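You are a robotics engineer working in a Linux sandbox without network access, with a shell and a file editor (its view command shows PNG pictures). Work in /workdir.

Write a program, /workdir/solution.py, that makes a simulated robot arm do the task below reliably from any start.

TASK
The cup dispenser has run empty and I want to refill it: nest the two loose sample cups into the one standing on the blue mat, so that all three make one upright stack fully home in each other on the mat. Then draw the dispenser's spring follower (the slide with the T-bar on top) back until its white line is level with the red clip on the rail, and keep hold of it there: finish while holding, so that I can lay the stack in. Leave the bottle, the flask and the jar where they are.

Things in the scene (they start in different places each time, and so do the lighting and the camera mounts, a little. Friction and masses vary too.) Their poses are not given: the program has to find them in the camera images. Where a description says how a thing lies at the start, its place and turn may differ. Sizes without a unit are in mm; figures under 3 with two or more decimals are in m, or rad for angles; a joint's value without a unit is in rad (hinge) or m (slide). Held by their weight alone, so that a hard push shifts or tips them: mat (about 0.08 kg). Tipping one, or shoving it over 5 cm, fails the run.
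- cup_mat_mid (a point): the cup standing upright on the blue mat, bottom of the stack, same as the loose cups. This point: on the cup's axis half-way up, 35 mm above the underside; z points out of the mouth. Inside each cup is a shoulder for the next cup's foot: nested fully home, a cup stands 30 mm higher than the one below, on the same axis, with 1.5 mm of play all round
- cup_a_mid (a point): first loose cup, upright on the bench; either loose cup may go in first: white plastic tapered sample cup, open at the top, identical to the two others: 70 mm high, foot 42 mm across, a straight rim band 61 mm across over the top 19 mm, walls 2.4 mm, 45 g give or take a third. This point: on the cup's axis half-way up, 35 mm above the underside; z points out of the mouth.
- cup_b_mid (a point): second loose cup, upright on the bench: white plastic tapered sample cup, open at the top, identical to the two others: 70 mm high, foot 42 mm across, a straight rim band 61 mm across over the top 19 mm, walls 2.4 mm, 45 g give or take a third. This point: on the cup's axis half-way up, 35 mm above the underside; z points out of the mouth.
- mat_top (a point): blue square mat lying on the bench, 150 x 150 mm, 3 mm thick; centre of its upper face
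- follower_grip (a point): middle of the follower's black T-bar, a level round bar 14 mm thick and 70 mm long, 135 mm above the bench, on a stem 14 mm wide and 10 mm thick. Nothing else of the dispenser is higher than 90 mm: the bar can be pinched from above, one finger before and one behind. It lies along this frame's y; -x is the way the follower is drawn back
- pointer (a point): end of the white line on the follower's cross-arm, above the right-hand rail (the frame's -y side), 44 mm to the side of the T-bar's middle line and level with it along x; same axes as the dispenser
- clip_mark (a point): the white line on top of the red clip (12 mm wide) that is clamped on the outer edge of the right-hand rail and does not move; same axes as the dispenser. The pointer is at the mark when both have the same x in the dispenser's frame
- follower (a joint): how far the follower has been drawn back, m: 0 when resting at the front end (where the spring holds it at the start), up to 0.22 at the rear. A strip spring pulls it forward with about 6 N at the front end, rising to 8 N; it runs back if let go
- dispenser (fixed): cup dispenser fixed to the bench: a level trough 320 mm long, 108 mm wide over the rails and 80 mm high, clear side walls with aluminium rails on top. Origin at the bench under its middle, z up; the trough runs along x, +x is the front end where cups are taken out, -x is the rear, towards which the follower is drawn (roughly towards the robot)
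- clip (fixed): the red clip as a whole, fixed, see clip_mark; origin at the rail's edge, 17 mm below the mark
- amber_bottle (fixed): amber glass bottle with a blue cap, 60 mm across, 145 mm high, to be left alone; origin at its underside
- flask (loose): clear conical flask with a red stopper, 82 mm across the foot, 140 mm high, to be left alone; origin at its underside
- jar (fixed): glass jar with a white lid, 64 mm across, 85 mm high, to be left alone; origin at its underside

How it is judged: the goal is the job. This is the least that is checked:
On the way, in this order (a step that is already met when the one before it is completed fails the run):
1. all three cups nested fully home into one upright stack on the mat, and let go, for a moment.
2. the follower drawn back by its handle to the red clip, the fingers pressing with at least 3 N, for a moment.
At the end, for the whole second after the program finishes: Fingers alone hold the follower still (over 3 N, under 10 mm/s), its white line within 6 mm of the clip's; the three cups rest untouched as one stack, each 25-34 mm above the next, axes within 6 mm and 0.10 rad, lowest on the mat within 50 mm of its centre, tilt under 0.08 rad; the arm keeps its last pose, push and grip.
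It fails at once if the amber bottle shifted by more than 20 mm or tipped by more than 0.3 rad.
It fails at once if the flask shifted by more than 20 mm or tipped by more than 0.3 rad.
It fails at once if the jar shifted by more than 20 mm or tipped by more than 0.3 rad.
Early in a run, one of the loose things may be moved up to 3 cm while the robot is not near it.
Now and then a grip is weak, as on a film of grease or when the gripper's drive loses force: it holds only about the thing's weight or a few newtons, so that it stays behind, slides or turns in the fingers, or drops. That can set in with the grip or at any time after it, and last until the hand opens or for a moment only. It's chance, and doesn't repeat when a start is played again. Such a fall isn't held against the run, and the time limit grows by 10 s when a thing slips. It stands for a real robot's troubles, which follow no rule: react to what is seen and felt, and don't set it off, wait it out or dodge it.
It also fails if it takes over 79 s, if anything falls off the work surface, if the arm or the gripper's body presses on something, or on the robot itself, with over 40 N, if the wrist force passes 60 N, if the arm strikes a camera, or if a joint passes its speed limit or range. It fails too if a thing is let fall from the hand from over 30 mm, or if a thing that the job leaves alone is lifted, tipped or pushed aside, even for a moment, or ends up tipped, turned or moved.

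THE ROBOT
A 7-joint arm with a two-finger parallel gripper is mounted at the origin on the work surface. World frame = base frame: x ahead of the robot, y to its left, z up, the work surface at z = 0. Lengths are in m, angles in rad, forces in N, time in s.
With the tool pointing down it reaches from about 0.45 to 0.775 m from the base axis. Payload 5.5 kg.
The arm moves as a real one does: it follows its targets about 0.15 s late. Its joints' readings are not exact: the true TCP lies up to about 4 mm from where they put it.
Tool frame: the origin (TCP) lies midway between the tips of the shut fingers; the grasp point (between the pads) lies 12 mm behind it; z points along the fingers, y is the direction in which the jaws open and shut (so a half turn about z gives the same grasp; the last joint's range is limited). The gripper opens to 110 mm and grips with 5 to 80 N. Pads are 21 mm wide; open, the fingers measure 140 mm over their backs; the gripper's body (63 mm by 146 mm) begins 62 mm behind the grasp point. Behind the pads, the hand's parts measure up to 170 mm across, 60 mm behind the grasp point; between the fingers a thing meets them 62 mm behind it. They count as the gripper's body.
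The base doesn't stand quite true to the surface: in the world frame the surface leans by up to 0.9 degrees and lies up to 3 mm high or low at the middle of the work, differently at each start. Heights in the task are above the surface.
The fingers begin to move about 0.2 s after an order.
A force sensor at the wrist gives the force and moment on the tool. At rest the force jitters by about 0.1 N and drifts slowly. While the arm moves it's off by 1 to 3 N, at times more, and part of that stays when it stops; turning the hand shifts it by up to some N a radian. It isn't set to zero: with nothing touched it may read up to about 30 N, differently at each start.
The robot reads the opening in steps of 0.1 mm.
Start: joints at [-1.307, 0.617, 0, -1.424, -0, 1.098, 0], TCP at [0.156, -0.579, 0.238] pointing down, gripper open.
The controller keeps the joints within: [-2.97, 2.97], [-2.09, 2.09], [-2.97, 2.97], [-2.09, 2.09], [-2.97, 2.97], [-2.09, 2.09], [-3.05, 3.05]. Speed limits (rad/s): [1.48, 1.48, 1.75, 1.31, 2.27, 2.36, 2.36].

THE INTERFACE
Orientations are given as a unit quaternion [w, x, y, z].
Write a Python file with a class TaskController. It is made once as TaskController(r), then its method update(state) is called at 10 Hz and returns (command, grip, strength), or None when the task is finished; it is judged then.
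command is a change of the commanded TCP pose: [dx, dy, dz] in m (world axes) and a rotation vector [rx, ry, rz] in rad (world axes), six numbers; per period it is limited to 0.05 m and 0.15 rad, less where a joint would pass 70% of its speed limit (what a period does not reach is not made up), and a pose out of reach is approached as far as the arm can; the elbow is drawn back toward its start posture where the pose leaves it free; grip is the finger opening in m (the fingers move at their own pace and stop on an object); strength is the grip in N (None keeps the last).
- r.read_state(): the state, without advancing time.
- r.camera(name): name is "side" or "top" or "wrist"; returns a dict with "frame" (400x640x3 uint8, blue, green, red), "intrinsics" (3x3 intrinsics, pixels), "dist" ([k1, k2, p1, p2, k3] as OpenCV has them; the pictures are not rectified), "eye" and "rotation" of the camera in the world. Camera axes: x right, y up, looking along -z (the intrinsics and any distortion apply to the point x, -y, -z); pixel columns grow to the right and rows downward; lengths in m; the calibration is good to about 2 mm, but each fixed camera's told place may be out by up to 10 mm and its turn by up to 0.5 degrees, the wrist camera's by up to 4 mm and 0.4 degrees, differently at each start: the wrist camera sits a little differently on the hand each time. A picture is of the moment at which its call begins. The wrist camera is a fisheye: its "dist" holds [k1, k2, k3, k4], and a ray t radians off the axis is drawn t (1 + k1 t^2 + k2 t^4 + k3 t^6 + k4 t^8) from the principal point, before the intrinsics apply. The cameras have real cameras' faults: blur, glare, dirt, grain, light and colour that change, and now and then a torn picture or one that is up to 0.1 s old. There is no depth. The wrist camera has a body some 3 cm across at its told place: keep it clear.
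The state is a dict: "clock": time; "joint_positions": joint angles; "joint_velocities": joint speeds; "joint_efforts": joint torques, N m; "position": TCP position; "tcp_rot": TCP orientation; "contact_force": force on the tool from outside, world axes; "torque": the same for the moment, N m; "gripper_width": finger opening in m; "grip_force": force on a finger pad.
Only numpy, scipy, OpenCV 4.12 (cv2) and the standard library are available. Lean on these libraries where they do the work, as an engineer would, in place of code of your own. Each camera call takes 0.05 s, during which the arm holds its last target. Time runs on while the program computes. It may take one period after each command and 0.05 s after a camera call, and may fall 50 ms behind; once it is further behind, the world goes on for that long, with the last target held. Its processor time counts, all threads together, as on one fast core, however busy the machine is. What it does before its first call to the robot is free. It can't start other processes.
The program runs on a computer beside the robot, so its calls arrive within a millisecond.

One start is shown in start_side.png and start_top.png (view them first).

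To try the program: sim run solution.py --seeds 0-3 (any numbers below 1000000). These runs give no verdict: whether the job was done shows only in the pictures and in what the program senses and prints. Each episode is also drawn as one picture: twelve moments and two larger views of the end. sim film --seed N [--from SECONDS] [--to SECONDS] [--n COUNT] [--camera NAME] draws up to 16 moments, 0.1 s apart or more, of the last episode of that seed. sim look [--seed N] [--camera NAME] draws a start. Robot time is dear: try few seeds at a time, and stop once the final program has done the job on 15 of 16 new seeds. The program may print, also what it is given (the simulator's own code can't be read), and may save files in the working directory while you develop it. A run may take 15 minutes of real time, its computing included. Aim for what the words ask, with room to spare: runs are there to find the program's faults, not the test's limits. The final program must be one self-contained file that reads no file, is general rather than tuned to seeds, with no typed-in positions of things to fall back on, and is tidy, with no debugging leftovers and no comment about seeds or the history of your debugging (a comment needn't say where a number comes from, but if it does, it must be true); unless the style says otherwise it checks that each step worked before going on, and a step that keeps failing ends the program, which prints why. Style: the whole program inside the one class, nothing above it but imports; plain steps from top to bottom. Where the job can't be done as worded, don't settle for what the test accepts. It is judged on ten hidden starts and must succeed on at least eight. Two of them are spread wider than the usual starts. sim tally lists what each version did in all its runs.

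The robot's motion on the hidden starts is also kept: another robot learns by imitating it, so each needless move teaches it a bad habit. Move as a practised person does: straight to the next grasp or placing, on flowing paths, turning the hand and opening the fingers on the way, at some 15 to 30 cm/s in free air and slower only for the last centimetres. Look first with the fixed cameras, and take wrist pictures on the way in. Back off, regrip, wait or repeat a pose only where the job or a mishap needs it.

View /workdir/start_side.png

View /workdir/start_top.png

```bash
cd /workdir; ls -la; sim --help; nproc; python3 -c "import sys,scipy,numpy;print(sys.version,scipy.__version__,numpy.__version__)"
```

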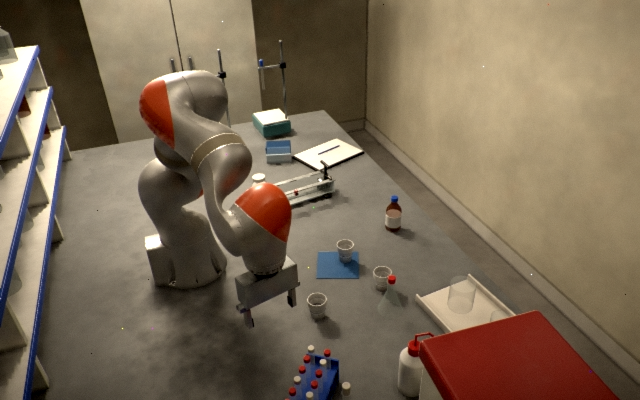

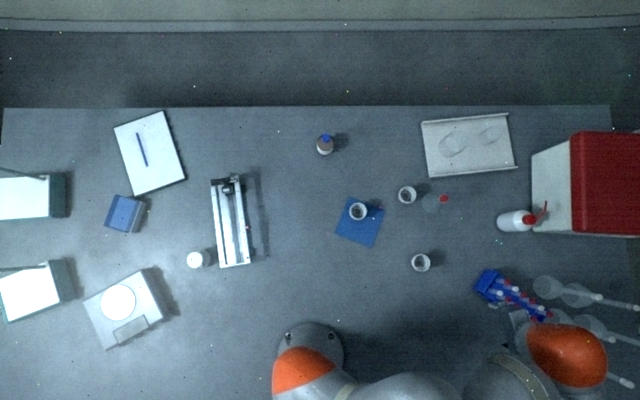

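```text
total 724
drwxr-xr-x  3 agent agent   4096 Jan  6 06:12 .
drwxr-xr-x 23 root  root    4096 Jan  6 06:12 ..
drwxr-xr-x  2 agent agent   4096 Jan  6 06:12 pics
-rw-r--r--  1 agent agent 368840 Jan  1  1970 start_side.png
-rw-r--r--  1 agent agent 352696 Jan  1  1970 start_top.png
usage: sim [-h] {run,look,film,tally} ...

positional arguments:
  {run,look,film,tally}

options:
  -h, --help            show this help message and exit
4
3.13.15 (main, Aug  5 2026, 12:25:43) [GCC 15.3.0] 1.16.1 2.3.5
```

```bash
cd /workdir; for c in run look film tally; do sim $c --help; done; ls pics; for s in 1 2 3 4 5 6; do sim look --seed $s --camera top; done; sim look --seed 1 --camera wrist
```

```text
usage: sim run [-h] [--seeds SEEDS] [--film] program

positional arguments:
  program

options:
  -h, --help     show this help message and exit
  --seeds SEEDS
  --film
usage: sim look [-h] [--seed SEED] [--camera CAMERA]

options:
  -h, --help       show this help message and exit
  --seed SEED
  --camera CAMERA
usage: sim film [-h] [--seed SEED] [--from START] [--to STOP] [--n N]
                [--camera CAMERA]

options:
  -h, --help       show this help message and exit
  --seed SEED
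  --from START
  --to STOP
  --n N
  --camera CAMERA
usage: sim tally [-h] [program]

positional arguments:
  program

options:
  -h, --help  show this help message and exit
picture: /workdir/pics/look_1.png
picture: /workdir/pics/look_2.png
picture: /workdir/pics/look_3.png
picture: /workdir/pics/look_4.png
picture: /workdir/pics/look_5.png
picture: /workdir/pics/look_6.png
picture: /workdir/pics/look_7.png
```

```bash
cd /workdir; python3 -c "
import cv2,numpy as np
im=[cv2.imread(f'pics/look_{i}.png') for i in range(1,8)]
print([i.shape for i in im])
cv2.imwrite('m.png',np.vstack([np.hstack(im[i:i+2]) for i in (0,2,4)]))"
```

View /workdir/m.png

View /workdir/pics/look_7.png

```text
[(400, 640, 3), (400, 640, 3), (400, 640, 3), (400, 640, 3), (400, 640, 3), (400, 640, 3), (400, 640, 3)]
```

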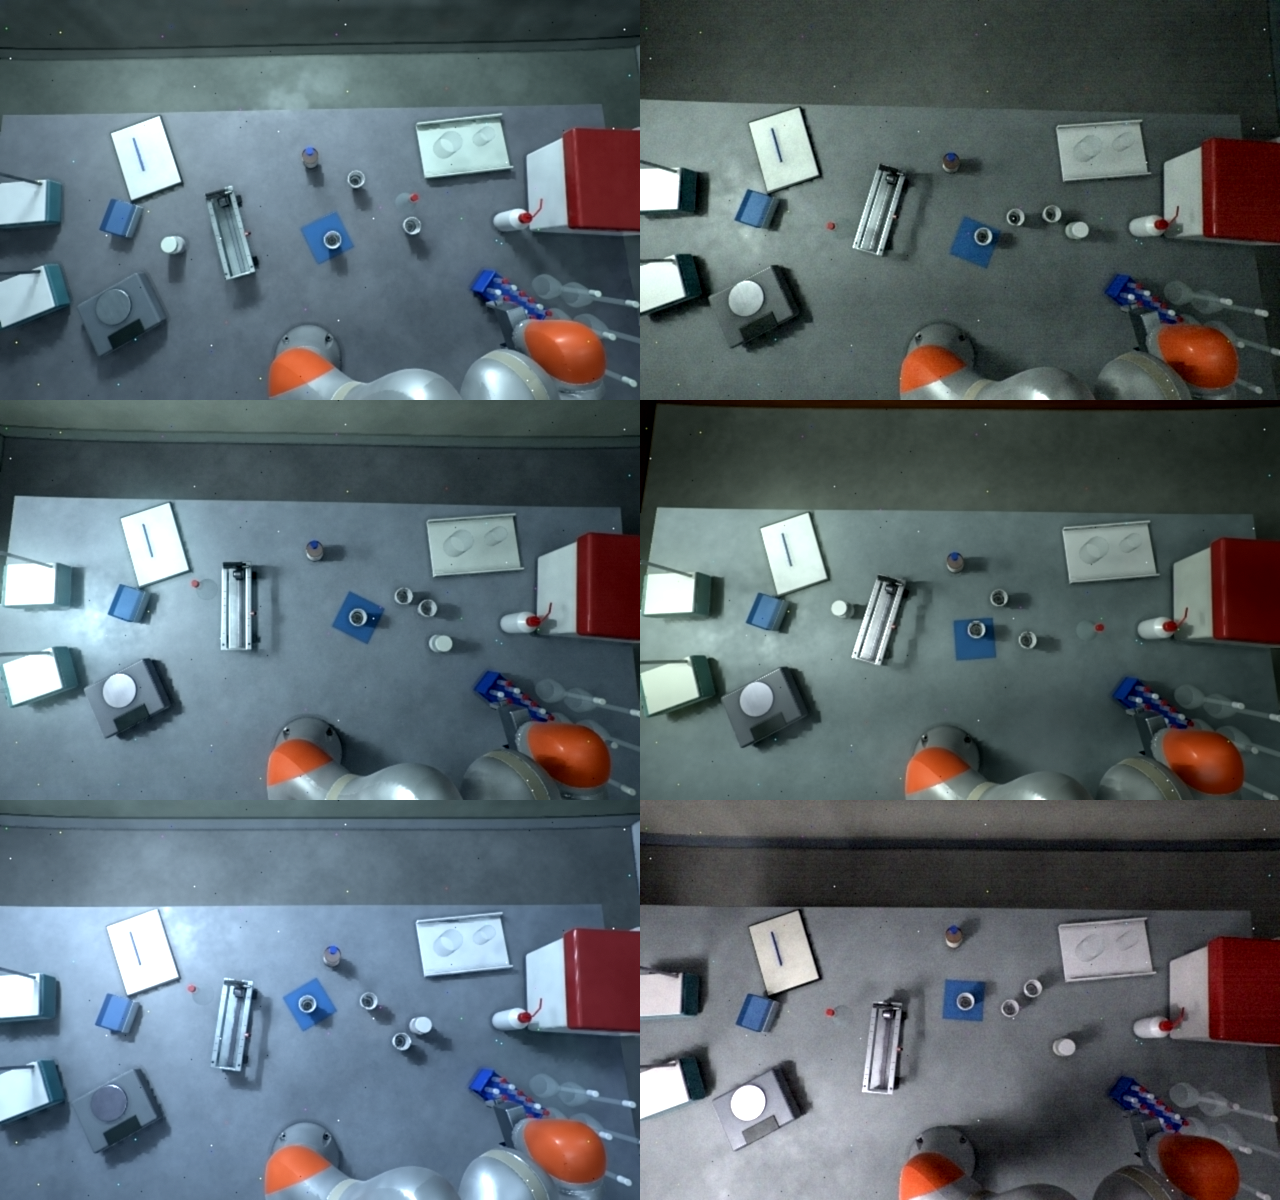

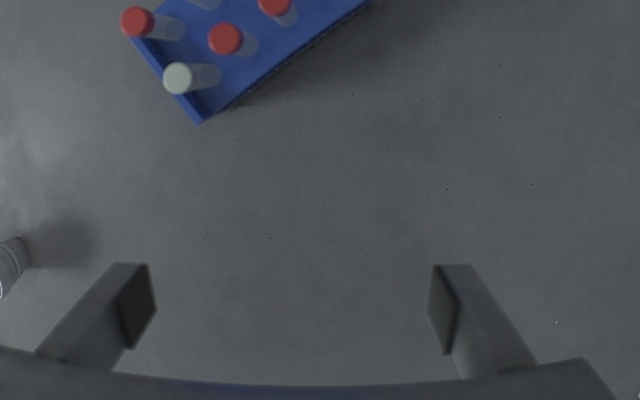

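```bash
cd /workdir; mkdir -p d; cat > probe0.py <<'E'
import numpy as np, pickle, time, os
class TaskController:
    def __init__(s,r): s.r=r
    def update(s,st):
        out={'st':st}
        for n in ('top','side','wrist'):
            out[n]=[s.r.camera(n) for _ in range(3 if n!='wrist' else 1)]
        k=len([f for f in os.listdir('/workdir/d') if f.startswith('s_')])
        name='/workdir/d/s_%d.pkl'%time.time_ns()
        pickle.dump(out,open(name,'wb'));print(name)
        if k==0:
            print(st)
            for n in ('top','side','wrist'): print({a:b for a,b in out[n][0].items() if a!='frame'})
        return None
E
time sim run probe0.py --seeds 0-3; ls d pics
```

```text
seed 0: ran (1.65 s)
  peaks (forces smoothed over 0.04 s; joint_speed as a share of its limit): {'wrist_N': 0.03, 'joint_speed': 0.0}
  printed:
    /workdir/d/s_1799216088955783025.pkl
seed 1: ran (1.65 s)
  peaks (forces smoothed over 0.04 s; joint_speed as a share of its limit): {'wrist_N': 0.03, 'joint_speed': 0.0}
  printed:
    /workdir/d/s_1799216087140132288.pkl
seed 2: ran (1.65 s)
  peaks (forces smoothed over 0.04 s; joint_speed as a share of its limit): {'wrist_N': 0.04, 'joint_speed': 0.0}
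  printed:
    /workdir/d/s_1799216087244468306.pkl
seed 3: ran (1.65 s)
  peaks (forces smoothed over 0.04 s; joint_speed as a share of its limit): {'wrist_N': 0.03, 'joint_speed': 0.0}
  printed:
    /workdir/d/s_1799216086535992755.pkl
    {'clock': 0.0, 'joint_positions': array([-1.30699390e+00,  6.17303619e-01, -1.83867504e-06, -1.42439846e+00,
            1.81853539e-05,  1.09829966e+00,  6.23733740e-06]), 'joint_velocities': array([ 1.64149409e-04,  6.73184449e-04, -1.40759787e-04, -2.69453905e-04,
           -1.22052589e-04,  4.08906940e-04, -1.19419497e-06]), 'joint_efforts': array([-9.16752480e-01, -6.03416157e+01, -9.84966761e-01,  2.46946650e+01,
           -6.81856100e-01,  2.01623613e-02,  2.39052749e-02]), 'position': array([ 0.15646228, -0.57926773,  0.23750862]), 'tcp_rot': array([ 6.36166689e-04,  6.07972724e-01,  7.93957514e-01, -4.77602599e-04]), 'contact_force': array([ 5.66392448, -0.10773725,  0.36298707]), 'torque': array([-0.0004872 , -0.07511781, -0.05128484]), 'grip_force': 0.0, 'gripper_width': 0.110544}
    {'intrinsics': array([[354.76666667,   0.        , 319.5       ],
           [  0.        , 354.76666667, 199.5       ],
           [  0.        ,   0.        ,   1.        ]]), 'dist': array([-0.05,  0.06,  0.  ,  0.  ,  0.  ]), 'eye': array([ 0.37133583, -0.05203911,  1.3406679 ]), 'rotation': array([ 0.71346751,  0.05209654, -0.04523501, -0.6972832 ])}
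    {'intrinsics': array([[502.88888889,   0.        , 334.5       ],
           [  0.        , 502.88888889, 212.05555556],
           [  0.        ,   0.        ,   1.        ]]), 'dist': array([-0.0103,  0.    ,  0.    ,  0.    ,  0.    ]), 'eye': array([-0.06021016, -1.49578756,  1.13589683]), 'rotation': array([ 0.86553859,  0.46159019, -0.10230879, -0.16525845])}
    {'intrinsics': array([[419.3,   0. , 319.5],
           [  0. , 419. , 199.5],
           [  0. ,   0. ,   1. ]]), 'dist': array([-0.012,  0.   ,  0.   ,  0.   ]), 'eye': array([ 0.16788835, -0.6586468 ,  0.37537958]), 'rotation': array([-0.12986554,  0.02072423, -0.15467591,  0.97917353])}
4 run
d:
s_1799216086535992755.pkl
s_1799216087140132288.pkl
s_1799216087244468306.pkl
s_1799216088955783025.pkl

pics:
look_1.png
look_2.png
look_3.png
look_4.png
look_5.png
look_6.png
look_7.png

real	0m23.669s
user	0m0.034s
sys	0m0.015s
```

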